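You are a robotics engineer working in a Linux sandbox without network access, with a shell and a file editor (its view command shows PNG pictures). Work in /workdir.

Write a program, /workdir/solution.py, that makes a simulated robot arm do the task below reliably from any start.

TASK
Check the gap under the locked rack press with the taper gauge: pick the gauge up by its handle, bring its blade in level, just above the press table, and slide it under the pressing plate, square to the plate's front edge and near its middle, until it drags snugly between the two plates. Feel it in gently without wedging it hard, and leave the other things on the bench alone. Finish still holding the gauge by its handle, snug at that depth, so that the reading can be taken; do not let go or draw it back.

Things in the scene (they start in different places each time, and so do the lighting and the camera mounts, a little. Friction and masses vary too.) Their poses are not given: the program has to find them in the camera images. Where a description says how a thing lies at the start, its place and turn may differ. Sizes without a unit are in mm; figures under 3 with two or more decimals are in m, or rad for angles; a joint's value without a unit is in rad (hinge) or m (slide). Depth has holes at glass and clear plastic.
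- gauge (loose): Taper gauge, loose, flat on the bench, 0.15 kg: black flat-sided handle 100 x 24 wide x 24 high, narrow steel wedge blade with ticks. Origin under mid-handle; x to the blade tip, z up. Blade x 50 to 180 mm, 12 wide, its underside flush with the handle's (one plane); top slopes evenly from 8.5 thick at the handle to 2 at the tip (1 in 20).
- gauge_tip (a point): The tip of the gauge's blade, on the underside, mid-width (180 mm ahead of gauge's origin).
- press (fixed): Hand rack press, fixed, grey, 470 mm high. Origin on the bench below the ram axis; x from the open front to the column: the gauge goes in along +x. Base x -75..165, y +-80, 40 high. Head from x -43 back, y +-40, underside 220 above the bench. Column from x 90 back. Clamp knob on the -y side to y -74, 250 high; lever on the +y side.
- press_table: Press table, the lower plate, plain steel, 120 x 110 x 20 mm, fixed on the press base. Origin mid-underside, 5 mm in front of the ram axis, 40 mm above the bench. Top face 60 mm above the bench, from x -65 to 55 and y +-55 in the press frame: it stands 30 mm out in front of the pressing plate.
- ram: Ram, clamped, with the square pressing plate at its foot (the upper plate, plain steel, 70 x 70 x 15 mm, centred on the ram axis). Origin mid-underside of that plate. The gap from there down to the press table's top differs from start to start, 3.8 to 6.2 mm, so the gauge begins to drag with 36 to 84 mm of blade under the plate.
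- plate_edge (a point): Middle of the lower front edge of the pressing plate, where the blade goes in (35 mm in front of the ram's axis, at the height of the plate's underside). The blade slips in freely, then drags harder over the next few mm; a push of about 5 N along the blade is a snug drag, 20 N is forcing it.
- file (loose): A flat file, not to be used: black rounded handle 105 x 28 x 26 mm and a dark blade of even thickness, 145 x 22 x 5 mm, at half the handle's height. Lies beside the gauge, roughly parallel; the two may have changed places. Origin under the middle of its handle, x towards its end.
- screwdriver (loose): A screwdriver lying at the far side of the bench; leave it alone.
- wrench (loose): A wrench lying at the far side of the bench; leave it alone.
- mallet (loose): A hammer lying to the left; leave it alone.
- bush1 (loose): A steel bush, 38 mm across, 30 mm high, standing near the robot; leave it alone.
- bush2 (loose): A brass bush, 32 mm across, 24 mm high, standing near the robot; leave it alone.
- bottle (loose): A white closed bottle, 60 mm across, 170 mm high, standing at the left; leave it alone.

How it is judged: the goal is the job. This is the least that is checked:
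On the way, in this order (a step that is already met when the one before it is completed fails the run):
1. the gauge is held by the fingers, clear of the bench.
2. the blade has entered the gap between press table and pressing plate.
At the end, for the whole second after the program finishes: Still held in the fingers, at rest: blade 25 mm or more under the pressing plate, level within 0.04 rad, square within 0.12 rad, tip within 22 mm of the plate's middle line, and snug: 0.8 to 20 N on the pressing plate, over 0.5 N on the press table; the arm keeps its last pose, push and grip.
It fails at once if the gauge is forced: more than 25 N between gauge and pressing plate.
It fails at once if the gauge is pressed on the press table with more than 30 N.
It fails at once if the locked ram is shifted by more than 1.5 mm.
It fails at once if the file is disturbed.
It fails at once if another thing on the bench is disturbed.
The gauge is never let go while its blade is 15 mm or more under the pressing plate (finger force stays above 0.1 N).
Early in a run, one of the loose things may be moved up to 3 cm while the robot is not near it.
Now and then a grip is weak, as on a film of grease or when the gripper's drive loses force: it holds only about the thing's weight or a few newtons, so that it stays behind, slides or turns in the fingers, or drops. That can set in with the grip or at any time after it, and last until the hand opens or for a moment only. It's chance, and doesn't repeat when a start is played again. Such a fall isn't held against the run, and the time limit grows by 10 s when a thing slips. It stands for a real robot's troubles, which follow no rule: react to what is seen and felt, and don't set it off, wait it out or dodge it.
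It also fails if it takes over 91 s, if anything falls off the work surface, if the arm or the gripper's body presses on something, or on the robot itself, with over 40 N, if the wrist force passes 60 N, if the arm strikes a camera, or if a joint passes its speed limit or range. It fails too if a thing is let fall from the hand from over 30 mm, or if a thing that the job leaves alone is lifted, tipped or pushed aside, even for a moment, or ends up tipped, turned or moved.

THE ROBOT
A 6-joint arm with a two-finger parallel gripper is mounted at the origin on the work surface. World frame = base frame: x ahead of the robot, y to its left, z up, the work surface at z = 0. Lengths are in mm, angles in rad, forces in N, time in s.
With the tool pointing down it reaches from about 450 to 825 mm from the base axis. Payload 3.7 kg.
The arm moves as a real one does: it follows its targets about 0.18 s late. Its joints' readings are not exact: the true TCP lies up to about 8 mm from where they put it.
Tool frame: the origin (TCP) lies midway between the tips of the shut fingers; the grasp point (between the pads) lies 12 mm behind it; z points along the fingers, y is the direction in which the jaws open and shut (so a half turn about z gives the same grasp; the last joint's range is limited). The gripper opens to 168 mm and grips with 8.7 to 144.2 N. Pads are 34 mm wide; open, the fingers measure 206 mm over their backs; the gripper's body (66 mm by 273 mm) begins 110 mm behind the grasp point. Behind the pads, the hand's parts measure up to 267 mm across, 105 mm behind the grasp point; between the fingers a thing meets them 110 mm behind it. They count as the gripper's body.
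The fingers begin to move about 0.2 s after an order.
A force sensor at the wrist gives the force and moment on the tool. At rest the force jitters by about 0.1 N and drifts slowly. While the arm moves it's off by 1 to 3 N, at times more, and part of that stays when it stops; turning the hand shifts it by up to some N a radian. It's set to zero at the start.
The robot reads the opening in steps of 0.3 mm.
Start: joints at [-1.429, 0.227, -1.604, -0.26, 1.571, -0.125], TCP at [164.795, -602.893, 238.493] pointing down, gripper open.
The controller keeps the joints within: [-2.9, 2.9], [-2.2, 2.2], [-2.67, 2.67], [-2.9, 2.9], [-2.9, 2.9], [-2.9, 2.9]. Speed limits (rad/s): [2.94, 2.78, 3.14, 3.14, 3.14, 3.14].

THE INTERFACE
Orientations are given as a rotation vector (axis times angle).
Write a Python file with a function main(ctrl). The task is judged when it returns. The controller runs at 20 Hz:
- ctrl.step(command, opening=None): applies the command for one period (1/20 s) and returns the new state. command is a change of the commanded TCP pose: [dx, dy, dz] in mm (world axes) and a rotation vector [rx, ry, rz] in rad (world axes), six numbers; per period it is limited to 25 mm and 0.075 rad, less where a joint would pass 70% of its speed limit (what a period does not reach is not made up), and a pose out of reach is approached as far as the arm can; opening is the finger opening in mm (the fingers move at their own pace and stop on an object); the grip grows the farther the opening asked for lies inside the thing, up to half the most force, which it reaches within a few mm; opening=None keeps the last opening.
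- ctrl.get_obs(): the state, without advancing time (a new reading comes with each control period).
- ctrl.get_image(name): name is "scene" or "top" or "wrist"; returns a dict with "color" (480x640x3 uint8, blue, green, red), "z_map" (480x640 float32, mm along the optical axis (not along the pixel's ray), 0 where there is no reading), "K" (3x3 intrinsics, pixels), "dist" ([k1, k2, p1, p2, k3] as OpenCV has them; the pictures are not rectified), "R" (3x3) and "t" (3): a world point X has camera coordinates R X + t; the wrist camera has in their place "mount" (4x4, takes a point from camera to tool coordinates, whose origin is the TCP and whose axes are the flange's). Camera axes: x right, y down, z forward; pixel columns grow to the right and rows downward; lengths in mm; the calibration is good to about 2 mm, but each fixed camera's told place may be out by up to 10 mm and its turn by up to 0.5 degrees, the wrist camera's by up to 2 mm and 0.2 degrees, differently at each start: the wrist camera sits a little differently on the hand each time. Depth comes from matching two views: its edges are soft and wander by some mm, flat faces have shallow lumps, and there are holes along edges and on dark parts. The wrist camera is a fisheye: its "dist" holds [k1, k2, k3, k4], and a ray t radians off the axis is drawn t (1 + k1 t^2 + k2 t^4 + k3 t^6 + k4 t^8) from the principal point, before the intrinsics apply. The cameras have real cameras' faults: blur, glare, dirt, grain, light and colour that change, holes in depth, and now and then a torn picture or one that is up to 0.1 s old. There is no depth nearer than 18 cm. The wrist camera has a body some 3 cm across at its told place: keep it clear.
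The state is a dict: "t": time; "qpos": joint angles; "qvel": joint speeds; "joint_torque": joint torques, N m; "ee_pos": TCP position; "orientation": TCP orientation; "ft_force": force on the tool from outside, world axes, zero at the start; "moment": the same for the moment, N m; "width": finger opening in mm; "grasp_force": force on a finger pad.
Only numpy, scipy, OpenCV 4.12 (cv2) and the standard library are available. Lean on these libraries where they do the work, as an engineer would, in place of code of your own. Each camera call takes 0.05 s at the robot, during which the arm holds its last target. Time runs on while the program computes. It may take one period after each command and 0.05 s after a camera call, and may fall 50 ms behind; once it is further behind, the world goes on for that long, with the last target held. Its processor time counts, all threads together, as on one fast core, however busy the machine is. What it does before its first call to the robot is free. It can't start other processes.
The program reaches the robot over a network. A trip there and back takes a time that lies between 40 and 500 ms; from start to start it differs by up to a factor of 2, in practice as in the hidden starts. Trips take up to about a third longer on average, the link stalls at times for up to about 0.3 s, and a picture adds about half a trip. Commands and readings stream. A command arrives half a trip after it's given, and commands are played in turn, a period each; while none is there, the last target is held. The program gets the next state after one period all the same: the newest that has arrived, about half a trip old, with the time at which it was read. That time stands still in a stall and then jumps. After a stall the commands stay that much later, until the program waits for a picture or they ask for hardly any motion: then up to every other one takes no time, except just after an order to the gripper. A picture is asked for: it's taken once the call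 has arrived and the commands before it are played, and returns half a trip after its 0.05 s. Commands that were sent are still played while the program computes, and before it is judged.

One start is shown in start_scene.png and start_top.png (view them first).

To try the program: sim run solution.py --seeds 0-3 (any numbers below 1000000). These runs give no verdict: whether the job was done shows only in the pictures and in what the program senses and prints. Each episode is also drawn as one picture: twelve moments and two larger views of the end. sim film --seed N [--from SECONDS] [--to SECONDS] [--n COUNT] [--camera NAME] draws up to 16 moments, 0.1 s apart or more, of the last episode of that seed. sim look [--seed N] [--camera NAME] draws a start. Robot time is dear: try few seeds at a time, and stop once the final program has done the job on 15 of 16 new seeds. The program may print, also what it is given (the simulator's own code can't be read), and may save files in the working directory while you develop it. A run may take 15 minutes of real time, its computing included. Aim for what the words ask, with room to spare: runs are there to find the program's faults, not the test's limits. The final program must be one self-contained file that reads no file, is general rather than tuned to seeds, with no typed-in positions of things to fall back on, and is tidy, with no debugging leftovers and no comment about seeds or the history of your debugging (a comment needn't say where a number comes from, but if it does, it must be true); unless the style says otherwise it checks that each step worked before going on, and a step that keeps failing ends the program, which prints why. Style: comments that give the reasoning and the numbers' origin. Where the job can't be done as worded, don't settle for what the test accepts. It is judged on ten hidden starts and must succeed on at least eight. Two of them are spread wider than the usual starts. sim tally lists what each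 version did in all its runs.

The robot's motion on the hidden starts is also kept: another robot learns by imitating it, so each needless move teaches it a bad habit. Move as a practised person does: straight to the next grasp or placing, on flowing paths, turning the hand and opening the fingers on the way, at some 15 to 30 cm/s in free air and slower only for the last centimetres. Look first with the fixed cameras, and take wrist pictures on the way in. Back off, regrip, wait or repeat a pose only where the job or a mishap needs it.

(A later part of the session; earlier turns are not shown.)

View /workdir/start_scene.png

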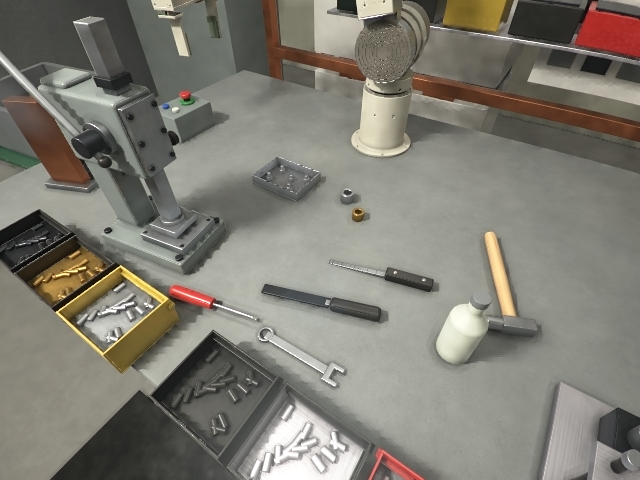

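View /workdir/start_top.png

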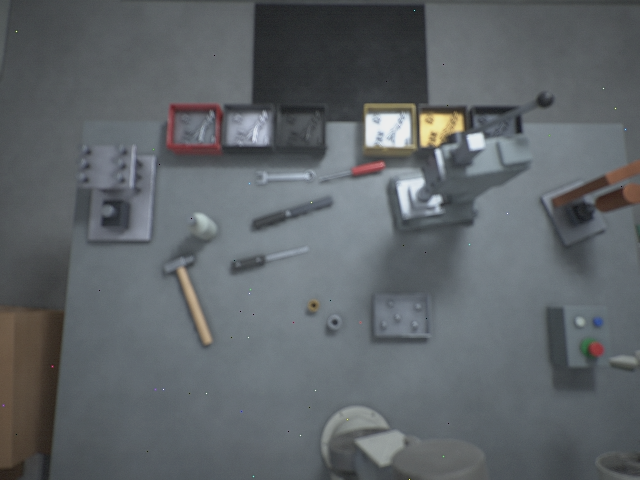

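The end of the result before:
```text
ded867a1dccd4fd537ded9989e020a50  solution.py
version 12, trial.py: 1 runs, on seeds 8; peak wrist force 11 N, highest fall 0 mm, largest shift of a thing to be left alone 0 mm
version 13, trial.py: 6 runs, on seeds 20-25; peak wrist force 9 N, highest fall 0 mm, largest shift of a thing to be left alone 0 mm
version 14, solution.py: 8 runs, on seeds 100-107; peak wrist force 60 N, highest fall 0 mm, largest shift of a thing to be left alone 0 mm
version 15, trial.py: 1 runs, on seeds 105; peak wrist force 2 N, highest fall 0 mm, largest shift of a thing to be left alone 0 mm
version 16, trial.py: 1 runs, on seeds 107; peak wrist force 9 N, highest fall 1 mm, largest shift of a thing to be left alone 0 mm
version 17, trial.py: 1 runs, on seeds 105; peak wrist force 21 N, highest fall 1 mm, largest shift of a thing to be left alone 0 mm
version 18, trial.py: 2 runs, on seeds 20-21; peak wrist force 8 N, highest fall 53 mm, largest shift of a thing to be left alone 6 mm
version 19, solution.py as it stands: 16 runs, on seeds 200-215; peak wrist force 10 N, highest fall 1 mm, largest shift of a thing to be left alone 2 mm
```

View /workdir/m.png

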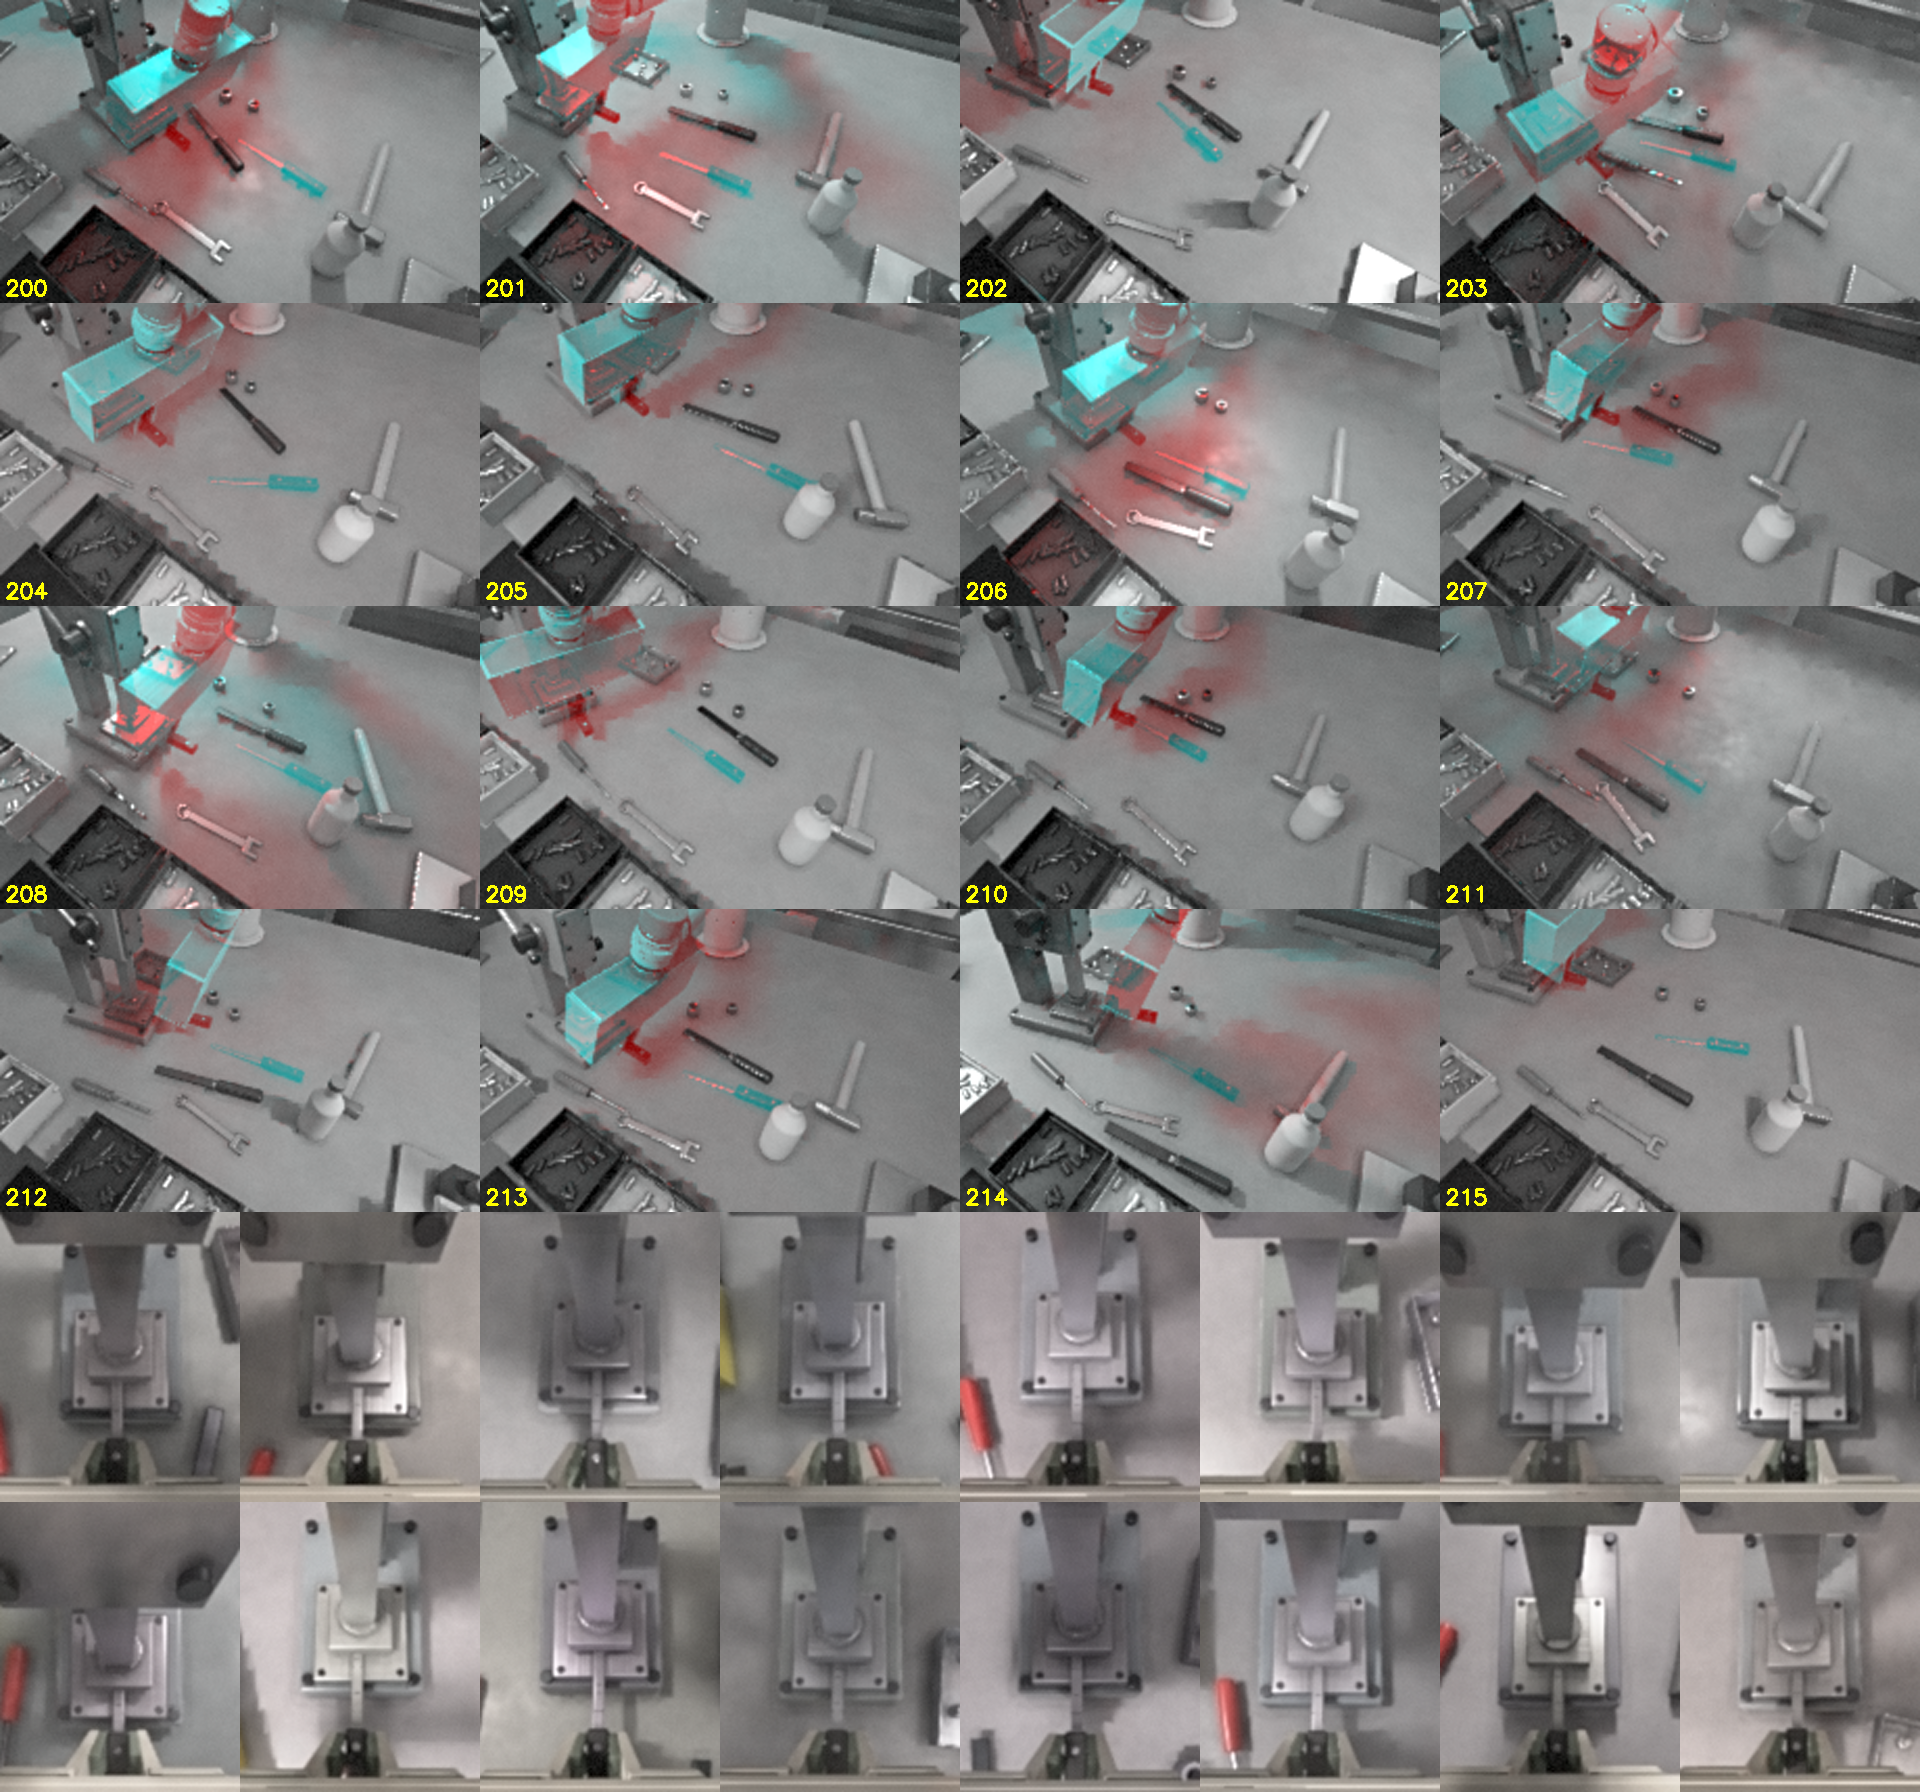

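```bash
cd /workdir; sim tally | head -12; sim film --seed 203 --from 6 --to 21 --n 16 --camera scene; cp pics/$(ls -t pics | head -1) a.png; sim film --seed 203 --from 6 --to 21 --n 16 --camera wrist; cp pics/$(ls -t pics | head -1) b.png; python3 - <<'E'
import cv2,numpy as np
for f,(y0,y1,x0,x1) in (('a.png',(95,170,100,220)),('b.png',(60,135,90,210))):
    I=cv2.imread(f); T=[]
    for k in range(16):
        t=cv2.resize(I[k//4*225:,k%4*300:][y0:y1,x0:x1],None,fx=4,fy=4,interpolation=2); cv2.putText(t,str(6+k),(5,25),0,.8,(0,255,255),2); T.append(t)
    cv2.imwrite(f,np.vstack([np.hstack(T[i:i+4]) for i in range(0,16,4)]))
E
```

View /workdir/a.png

View /workdir/b.png

```text
versions 1-7: 28 runs
version 8, trial.py: 6 runs, on seeds 5,9-13; peak wrist force 12 N, highest fall 0 mm, largest shift of a thing to be left alone 0 mm
version 9, trial.py: 1 runs, on seeds 8; peak wrist force 7 N, highest fall 0 mm, largest shift of a thing to be left alone 0 mm
version 10, trial.py: 1 runs, on seeds 11; peak wrist force 10 N, highest fall 0 mm, largest shift of a thing to be left alone 0 mm
version 11, trial.py: 1 runs, on seeds 10; peak wrist force 8 N, highest fall 17 mm, largest shift of a thing to be left alone 0 mm
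version 12, trial.py: 1 runs, on seeds 8; peak wrist force 11 N, highest fall 0 mm, largest shift of a thing to be left alone 0 mm
version 13, trial.py: 6 runs, on seeds 20-25; peak wrist force 9 N, highest fall 0 mm, largest shift of a thing to be left alone 0 mm
version 14, solution.py: 8 runs, on seeds 100-107; peak wrist force 60 N, highest fall 0 mm, largest shift of a thing to be left alone 0 mm
version 15, trial.py: 1 runs, on seeds 105; peak wrist force 2 N, highest fall 0 mm, largest shift of a thing to be left alone 0 mm
version 16, trial.py: 1 runs, on seeds 107; peak wrist force 9 N, highest fall 1 mm, largest shift of a thing to be left alone 0 mm
version 17, trial.py: 1 runs, on seeds 105; peak wrist force 21 N, highest fall 1 mm, largest shift of a thing to be left alone 0 mm
version 18, trial.py: 2 runs, on seeds 20-21; peak wrist force 8 N, highest fall 53 mm, largest shift of a thing to be left alone 6 mm
picture: /workdir/pics/part_4_203.png
picture: /workdir/pics/part_5_203.png
```

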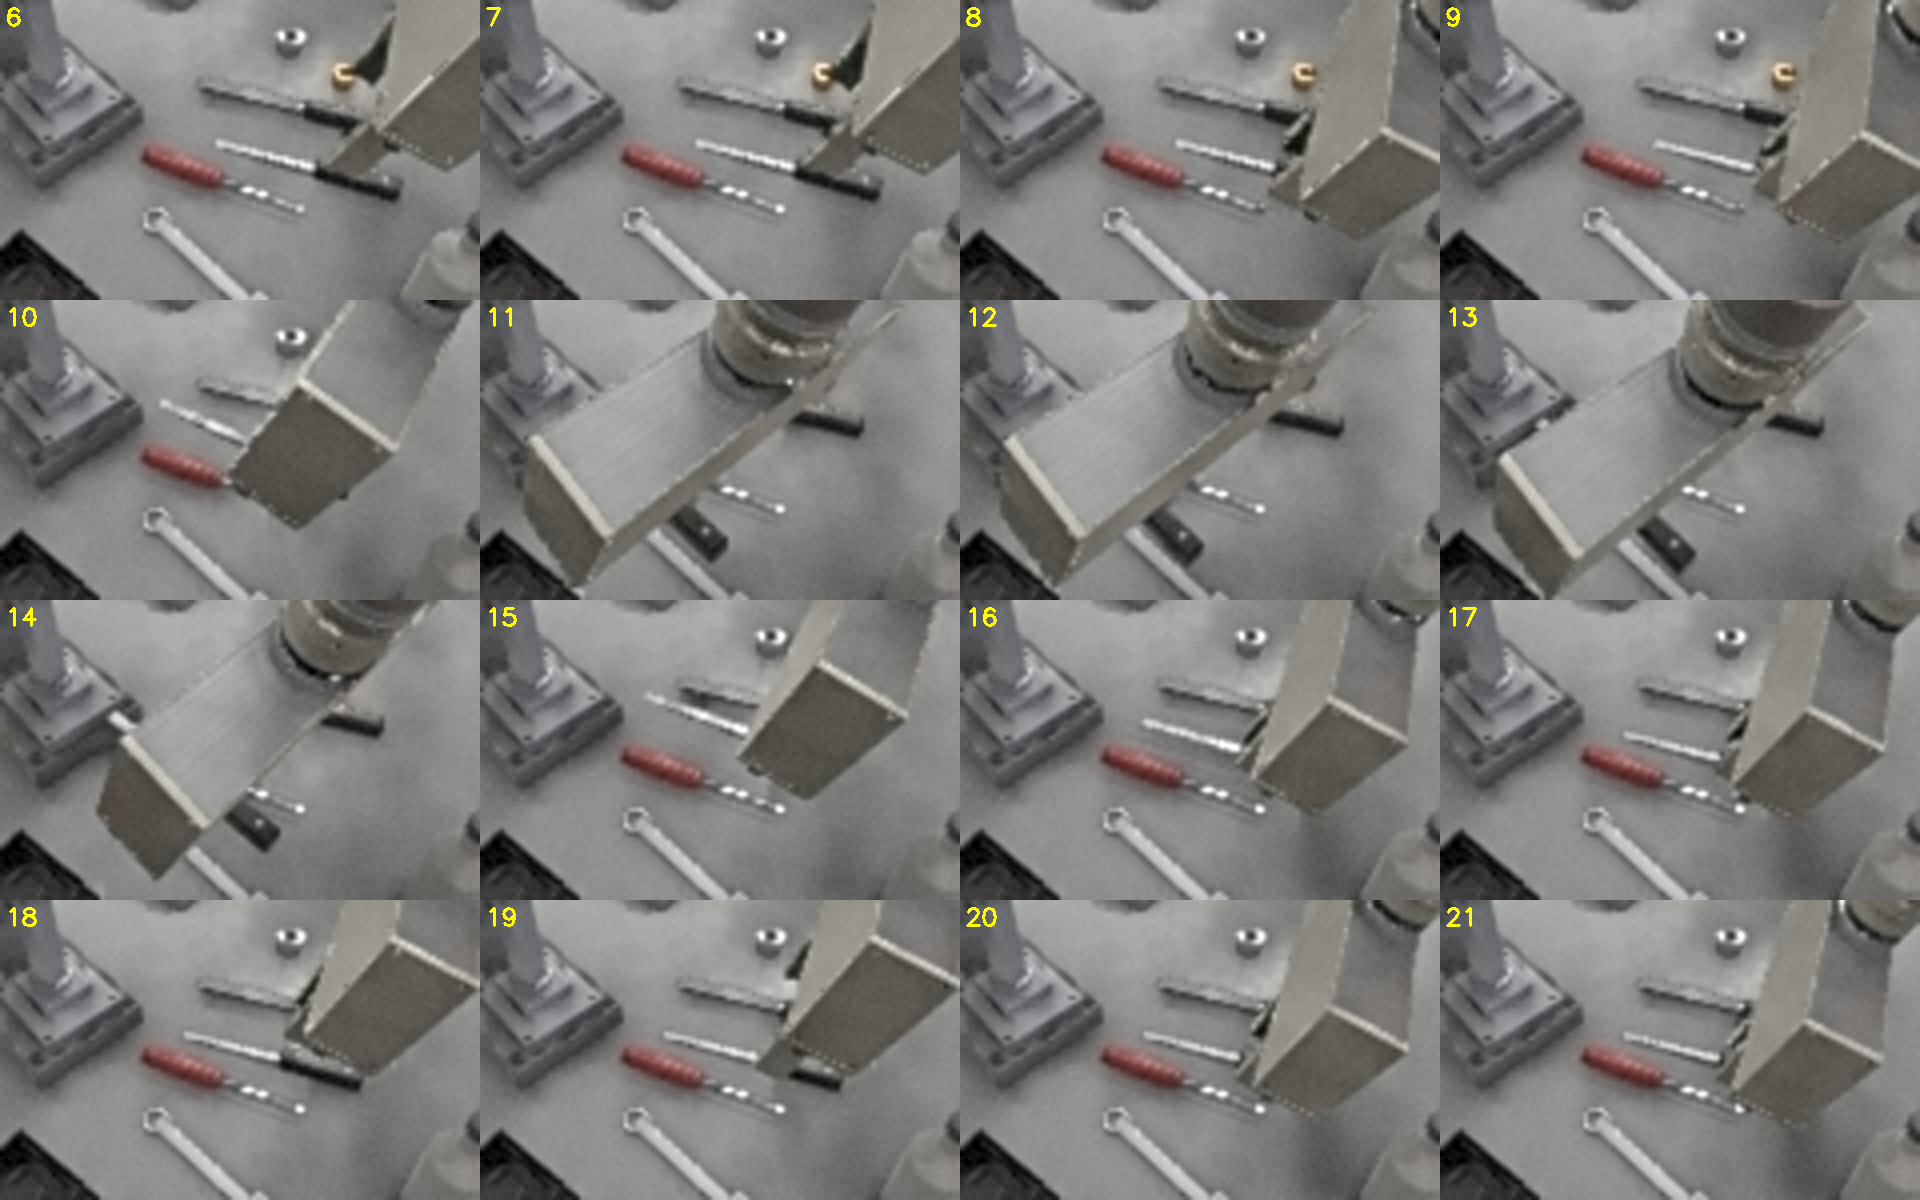

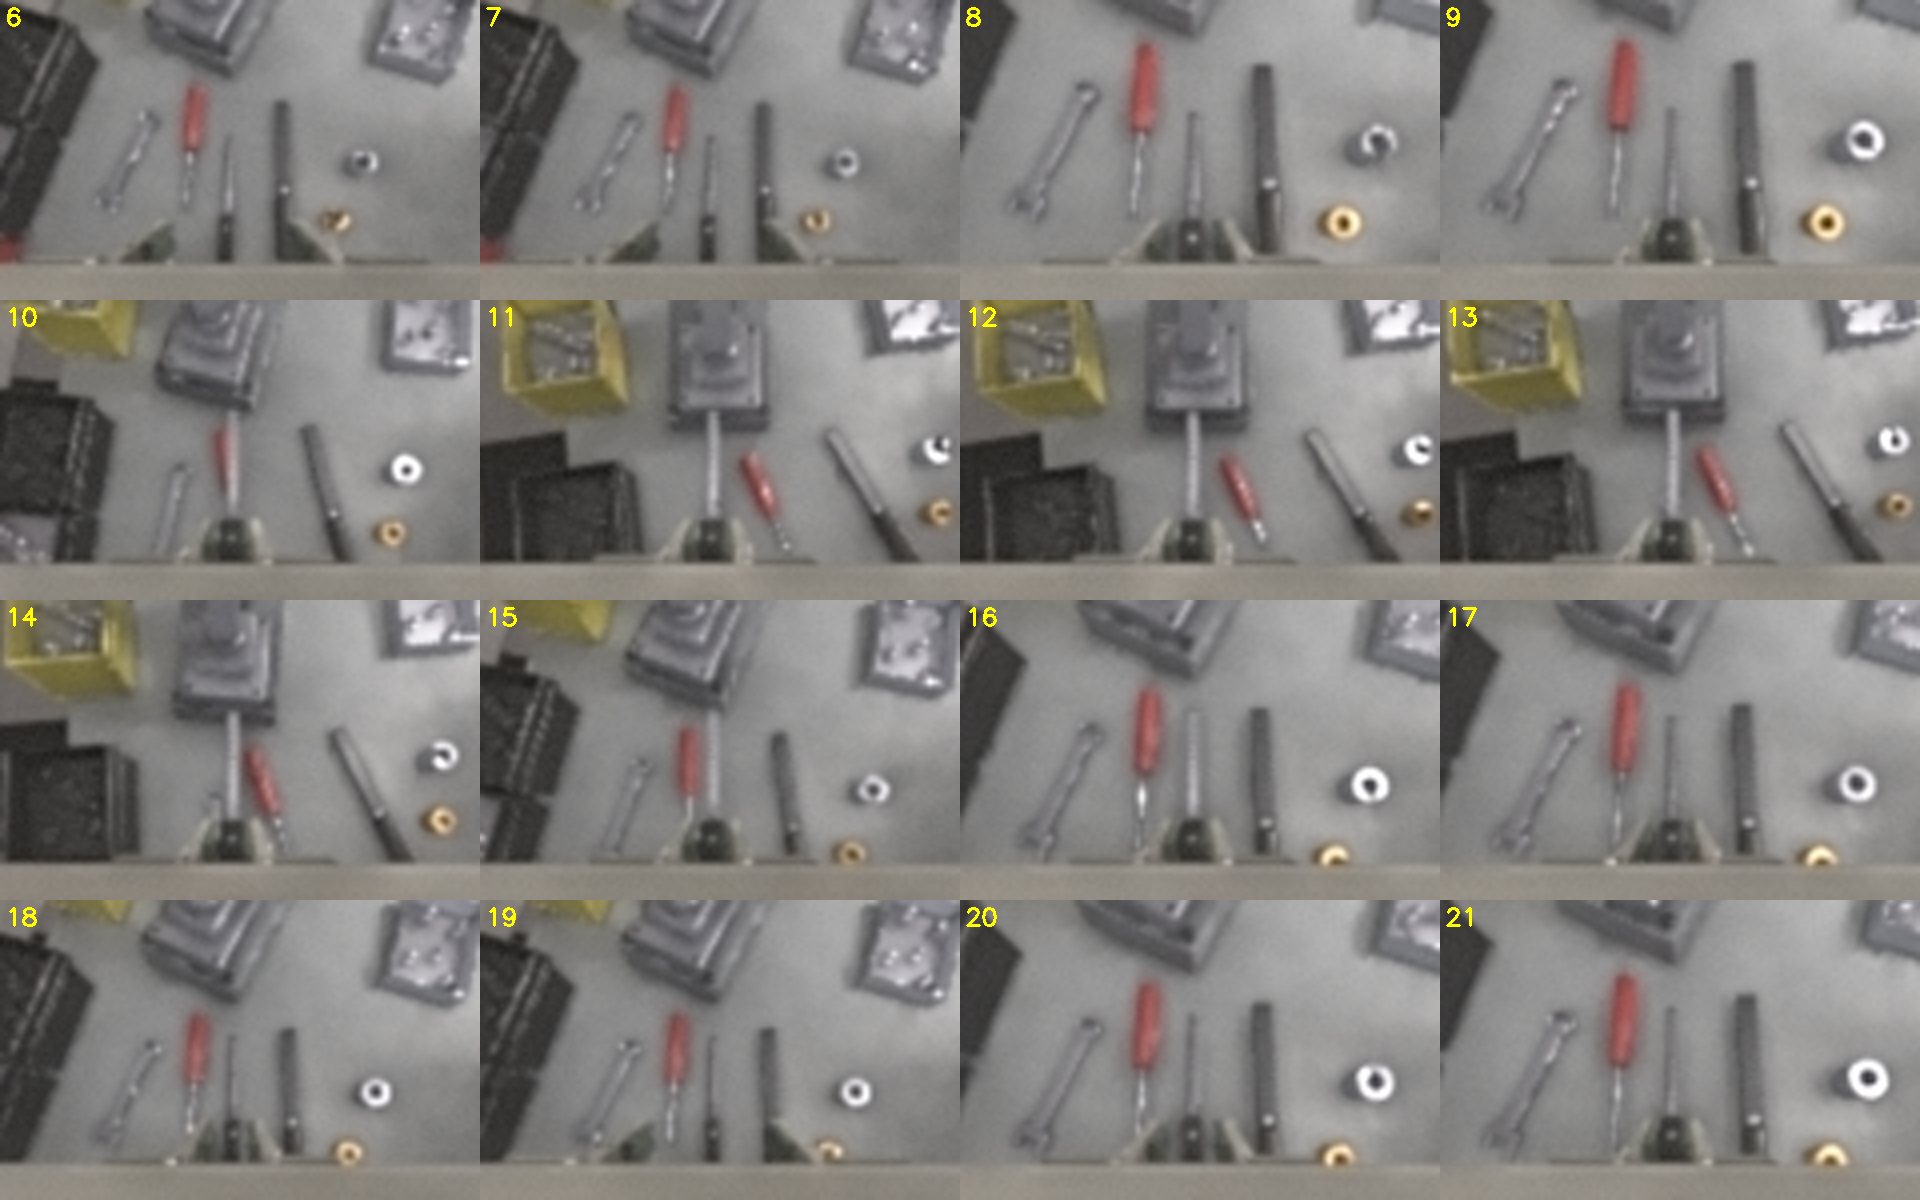

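```bash
cd /workdir; python3 - <<'E'
import cv2,glob,numpy as np
# sub-pixel tracking of corners on the loose things through each episode's twelve frames
for s in range(200,216):
    I=cv2.cvtColor(cv2.imread(glob.glob(f'pics/film_*_{s}.png')[0]),6)
    def fr(k):
        a=np.log(8.+I[k//4*225:,k%4*300:][:225,:300]); a=cv2.GaussianBlur(a,(0,0),.7)-cv2.GaussianBlur(a,(0,0),3); return np.clip(128+a*170,0,255).astype(np.uint8)
    m=np.zeros((225,300),np.uint8); cv2.fillPoly(m,[np.array([[85,128],[165,92],[275,105],[275,175],[200,200],[150,180]])],255)
    p=cv2.goodFeaturesToTrack(fr(11),45,.04,4,mask=m)
    R=[cv2.calcOpticalFlowPyrLK(fr(11),fr(k),p,None,winSize=(9,9),maxLevel=0) for k in (0,1,10)]
    d=[(r[0]-p)[:,0] for r in R]; n=np.linalg.norm(d[0],axis=1); ok=(n>.22)&(n<2)&(R[0][2][:,0]<9)&(np.linalg.norm(d[2],axis=1)<.15)
    print(s,len(p),[(p[i,0].astype(int).tolist(),d[0][i].astype(float).round(2).tolist(),d[1][i].astype(float).round(2).tolist()) for i in np.flatnonzero(ok)])
E
sim film --seed 203 --from 0 --to 37.5 --n 16 --camera scene; cp pics/$(ls -t pics | head -1) a.png; python3 - <<'E'
import cv2,numpy as np
I=cv2.imread('/workdir/a.png'); T=[]
for k in range(16):
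    t=cv2.resize(I[k//4*225:,k%4*300:][122:158,128:188],None,fx=8,fy=8,interpolation=2); cv2.putText(t,str(2.5*k),(5,25),0,.8,(0,255,255),2); T.append(t)
cv2.imwrite('/workdir/a.png',np.vstack([np.hstack(T[i:i+4]) for i in range(0,16,4)]))
E
```

View /workdir/a.png

```text
200 37 [([163, 127], [-0.19, 0.12], [-0.13, 0.04]), ([136, 157], [-0.02, 0.37], [-0.03, 0.4]), ([116, 151], [-0.46, 0.27], [-0.47, 0.28]), ([165, 107], [-0.32, 0.14], [-0.45, -0.11]), ([127, 158], [0.27, 0.73], [0.21, 0.7]), ([171, 146], [-0.28, 0.39], [-0.08, 0.25])]
201 29 [([136, 151], [0.22, 0.06], [0.23, 0.07]), ([177, 106], [0.23, 0.02], [0.19, -0.0]), ([136, 147], [0.18, 0.15], [0.19, 0.16])]
202 31 [([177, 100], [0.28, 0.06], [0.28, 0.07]), ([184, 123], [-0.18, -0.14], [-0.18, -0.14]), ([161, 106], [-0.34, -0.56], [-0.32, -0.56]), ([169, 108], [-0.53, -0.27], [-0.46, -0.25]), ([165, 108], [-0.4, -0.33], [-0.39, -0.34])]
203 39 [([184, 113], [-0.21, -0.33], [1.15, -3.06]), ([175, 147], [0.2, 0.12], [0.13, 0.11]), ([186, 117], [-0.22, -0.39], [-0.43, -0.85]), ([172, 122], [0.1, -0.57], [0.08, -0.5])]
204 41 [([173, 93], [0.12, 0.28], [0.15, 0.28]), ([138, 169], [0.23, -0.14], [0.2, -0.16]), ([170, 96], [0.3, 0.16], [0.3, 0.14]), ([154, 180], [0.32, 0.17], [0.3, 0.17])]
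205 38 [([126, 155], [0.23, 0.01], [0.06, -0.11]), ([92, 130], [0.59, 0.81], [0.6, 0.81])]
206 42 [([189, 159], [0.14, -0.51], [0.14, -0.51]), ([121, 155], [-0.27, -0.07], [-0.37, -0.08]), ([124, 158], [1.23, 0.83], [-0.75, -0.78]), ([117, 154], [-0.46, -0.0], [-0.5, -0.05]), ([102, 142], [0.15, 0.17], [0.12, 0.19]), ([134, 166], [0.06, -0.37], [0.02, -0.37]), ([120, 128], [0.07, 0.4], [0.08, 0.46]), ([130, 163], [-0.63, -0.82], [-1.75, -1.76]), ([104, 127], [0.14, -1.83], [-0.07, -0.99]), ([105, 119], [-0.14, -0.4], [-0.03, -0.14])]
207 22 [([153, 111], [0.38, -0.47], [0.4, -0.46]), ([118, 125], [0.23, -0.05], [0.25, -0.05]), ([168, 119], [0.44, -0.2], [0.37, -0.24]), ([163, 98], [0.47, 0.52], [0.47, 0.51])]
208 45 [([190, 112], [-0.32, -0.11], [-0.35, -0.25]), ([231, 119], [-0.24, -0.15], [-0.03, -0.04]), ([181, 174], [-0.15, -0.19], [-0.16, -0.27]), ([175, 175], [-0.33, -0.23], [-0.32, -0.25]), ([130, 161], [-0.1, 0.26], [-0.1, 0.26]), ([239, 159], [-0.1, -0.2], [-0.09, -0.22]), ([102, 138], [0.21, 0.14], [0.23, 0.14]), ([177, 171], [-0.29, -0.14], [-0.31, -0.16]), ([233, 160], [-0.31, -0.13], [0.22, -0.22]), ([196, 129], [1.12, 0.15], [0.57, -0.08]), ([121, 130], [0.02, 0.29], [0.09, 0.3]), ([183, 181], [-0.34, -0.3], [-0.4, -0.4])]
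209 15 []
210 29 [([179, 101], [0.28, -0.13], [0.26, -0.13])]
211 37 [([148, 143], [-0.29, 0.07], [-0.19, 0.16]), ([140, 145], [-0.12, 0.38], [-0.15, 0.34]), ([155, 145], [-0.32, -0.21], [-0.31, -0.13]), ([102, 133], [-0.22, 0.36], [-0.05, 0.06]), ([133, 151], [0.34, 0.45], [0.87, 0.71]), ([138, 141], [-0.52, 0.45], [-0.47, 0.32])]
212 45 [([127, 119], [0.19, -0.59], [0.19, -0.61]), ([229, 132], [-0.2, 0.41], [-0.19, 0.43]), ([128, 124], [-0.11, -0.3], [-0.12, -0.31])]
213 30 [([181, 106], [0.22, 0.11], [0.21, 0.11]), ([164, 111], [-0.38, -0.72], [-0.34, -0.71])]
214 27 [([222, 156], [-0.6, -0.05], [-0.6, -0.04]), ([227, 159], [-0.2, -0.15], [-0.21, -0.15]), ([233, 152], [-0.19, 0.41], [-0.19, 0.42]), ([126, 115], [0.52, -0.12], [0.47, -0.11])]
215 26 []
picture: /workdir/pics/part_6_203.png
```

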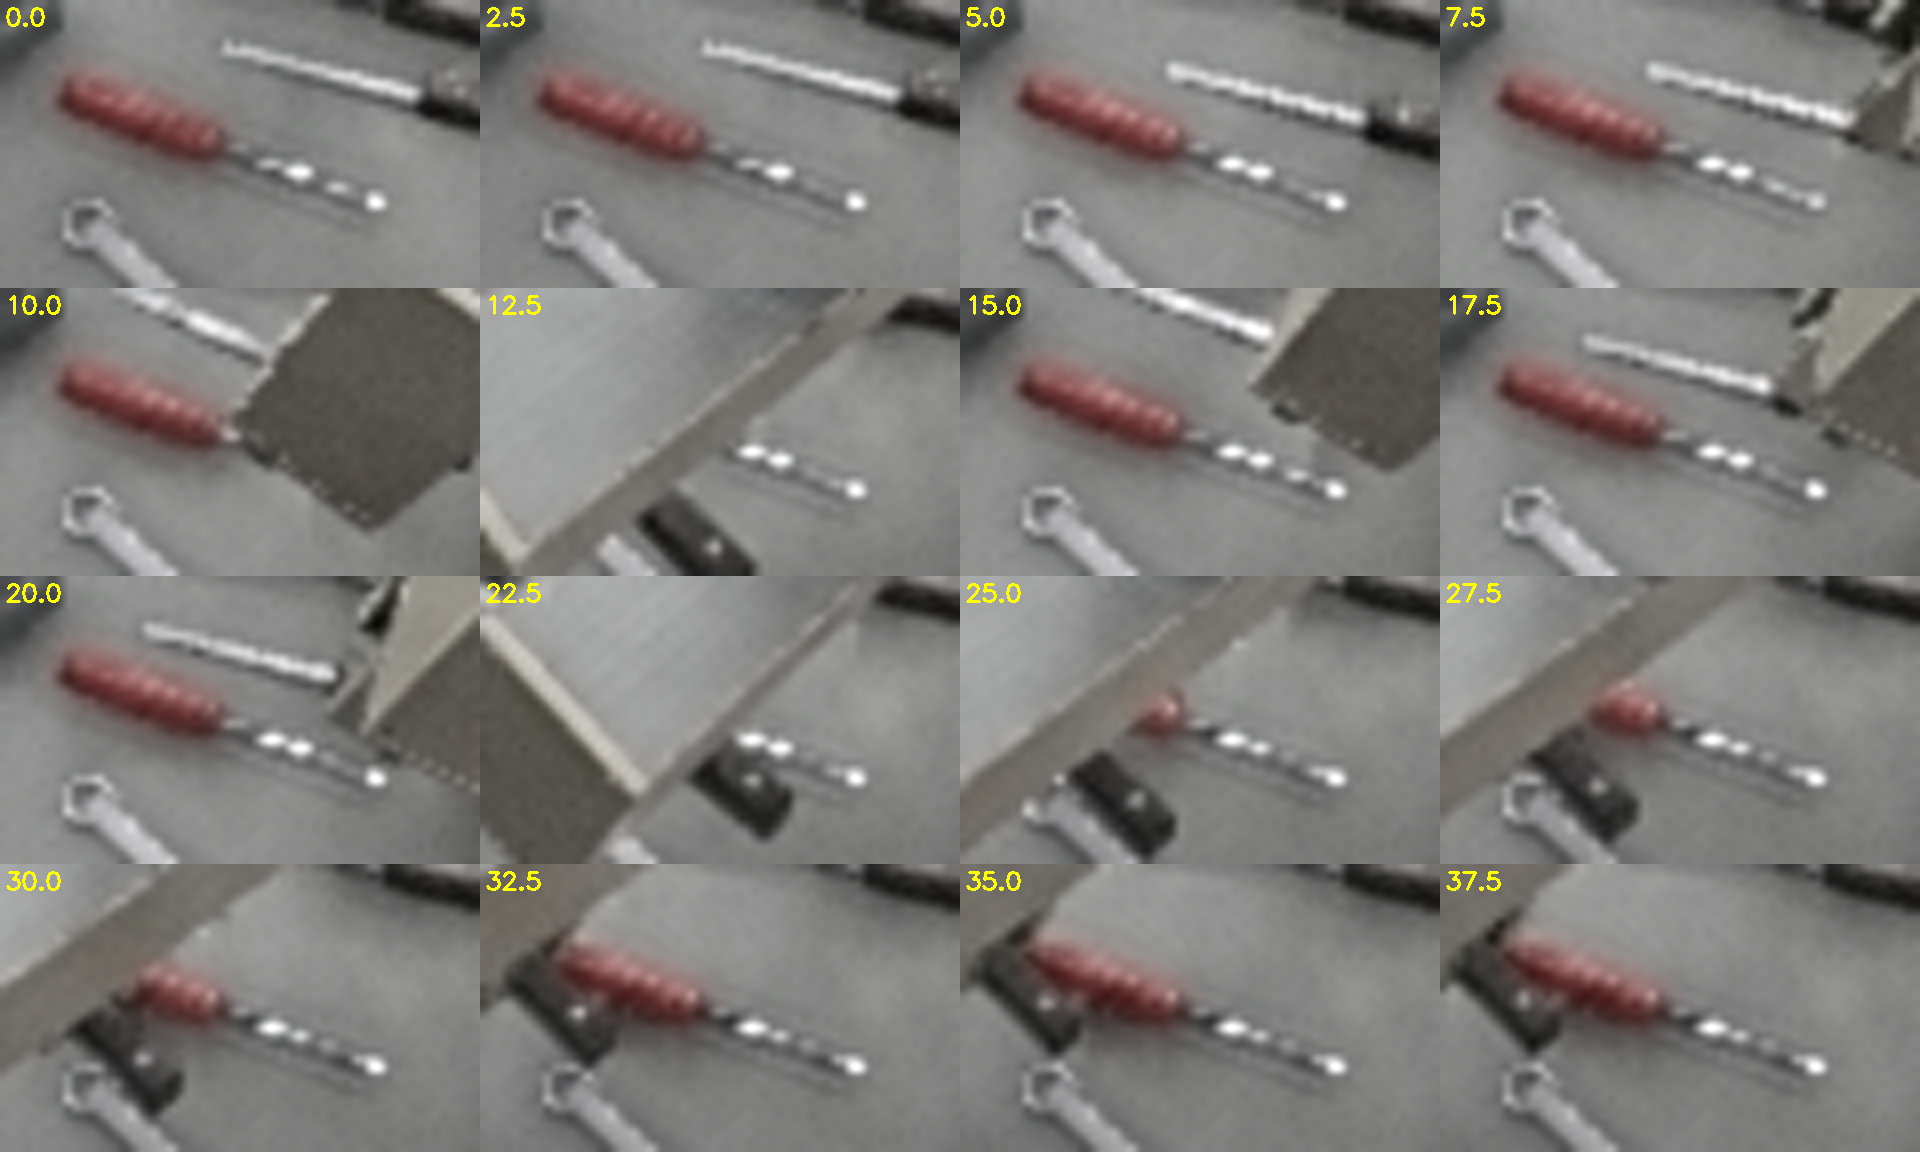

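```bash
cd /workdir; sim film --seed 202 --from 0 --to 12 --n 16 --camera scene; cp pics/$(ls -t pics | head -1) a.png; sim film --seed 202 --from 6.6 --to 11.1 --n 16 --camera wrist; cp pics/$(ls -t pics | head -1) b.png; python3 - <<'E'
import cv2,numpy as np
for f,(y0,y1,x0,x1),t0,dt in (('a.png',(97,142,145,205),0,.8),('b.png',(85,130,120,180),6.6,.3)):
    I=cv2.imread(f); T=[]
    for k in range(16):
        t=cv2.resize(I[k//4*225:,k%4*300:][y0:y1,x0:x1],None,fx=7,fy=7,interpolation=2); cv2.putText(t,'%.1f'%(t0+dt*k),(5,25),0,.8,(0,255,255),2); T.append(t)
    cv2.imwrite(f,np.vstack([np.hstack(T[i:i+4]) for i in range(0,16,4)]))
E
```

View /workdir/a.png

View /workdir/b.png

```text
picture: /workdir/pics/part_7_202.png
picture: /workdir/pics/part_8_202.png
```

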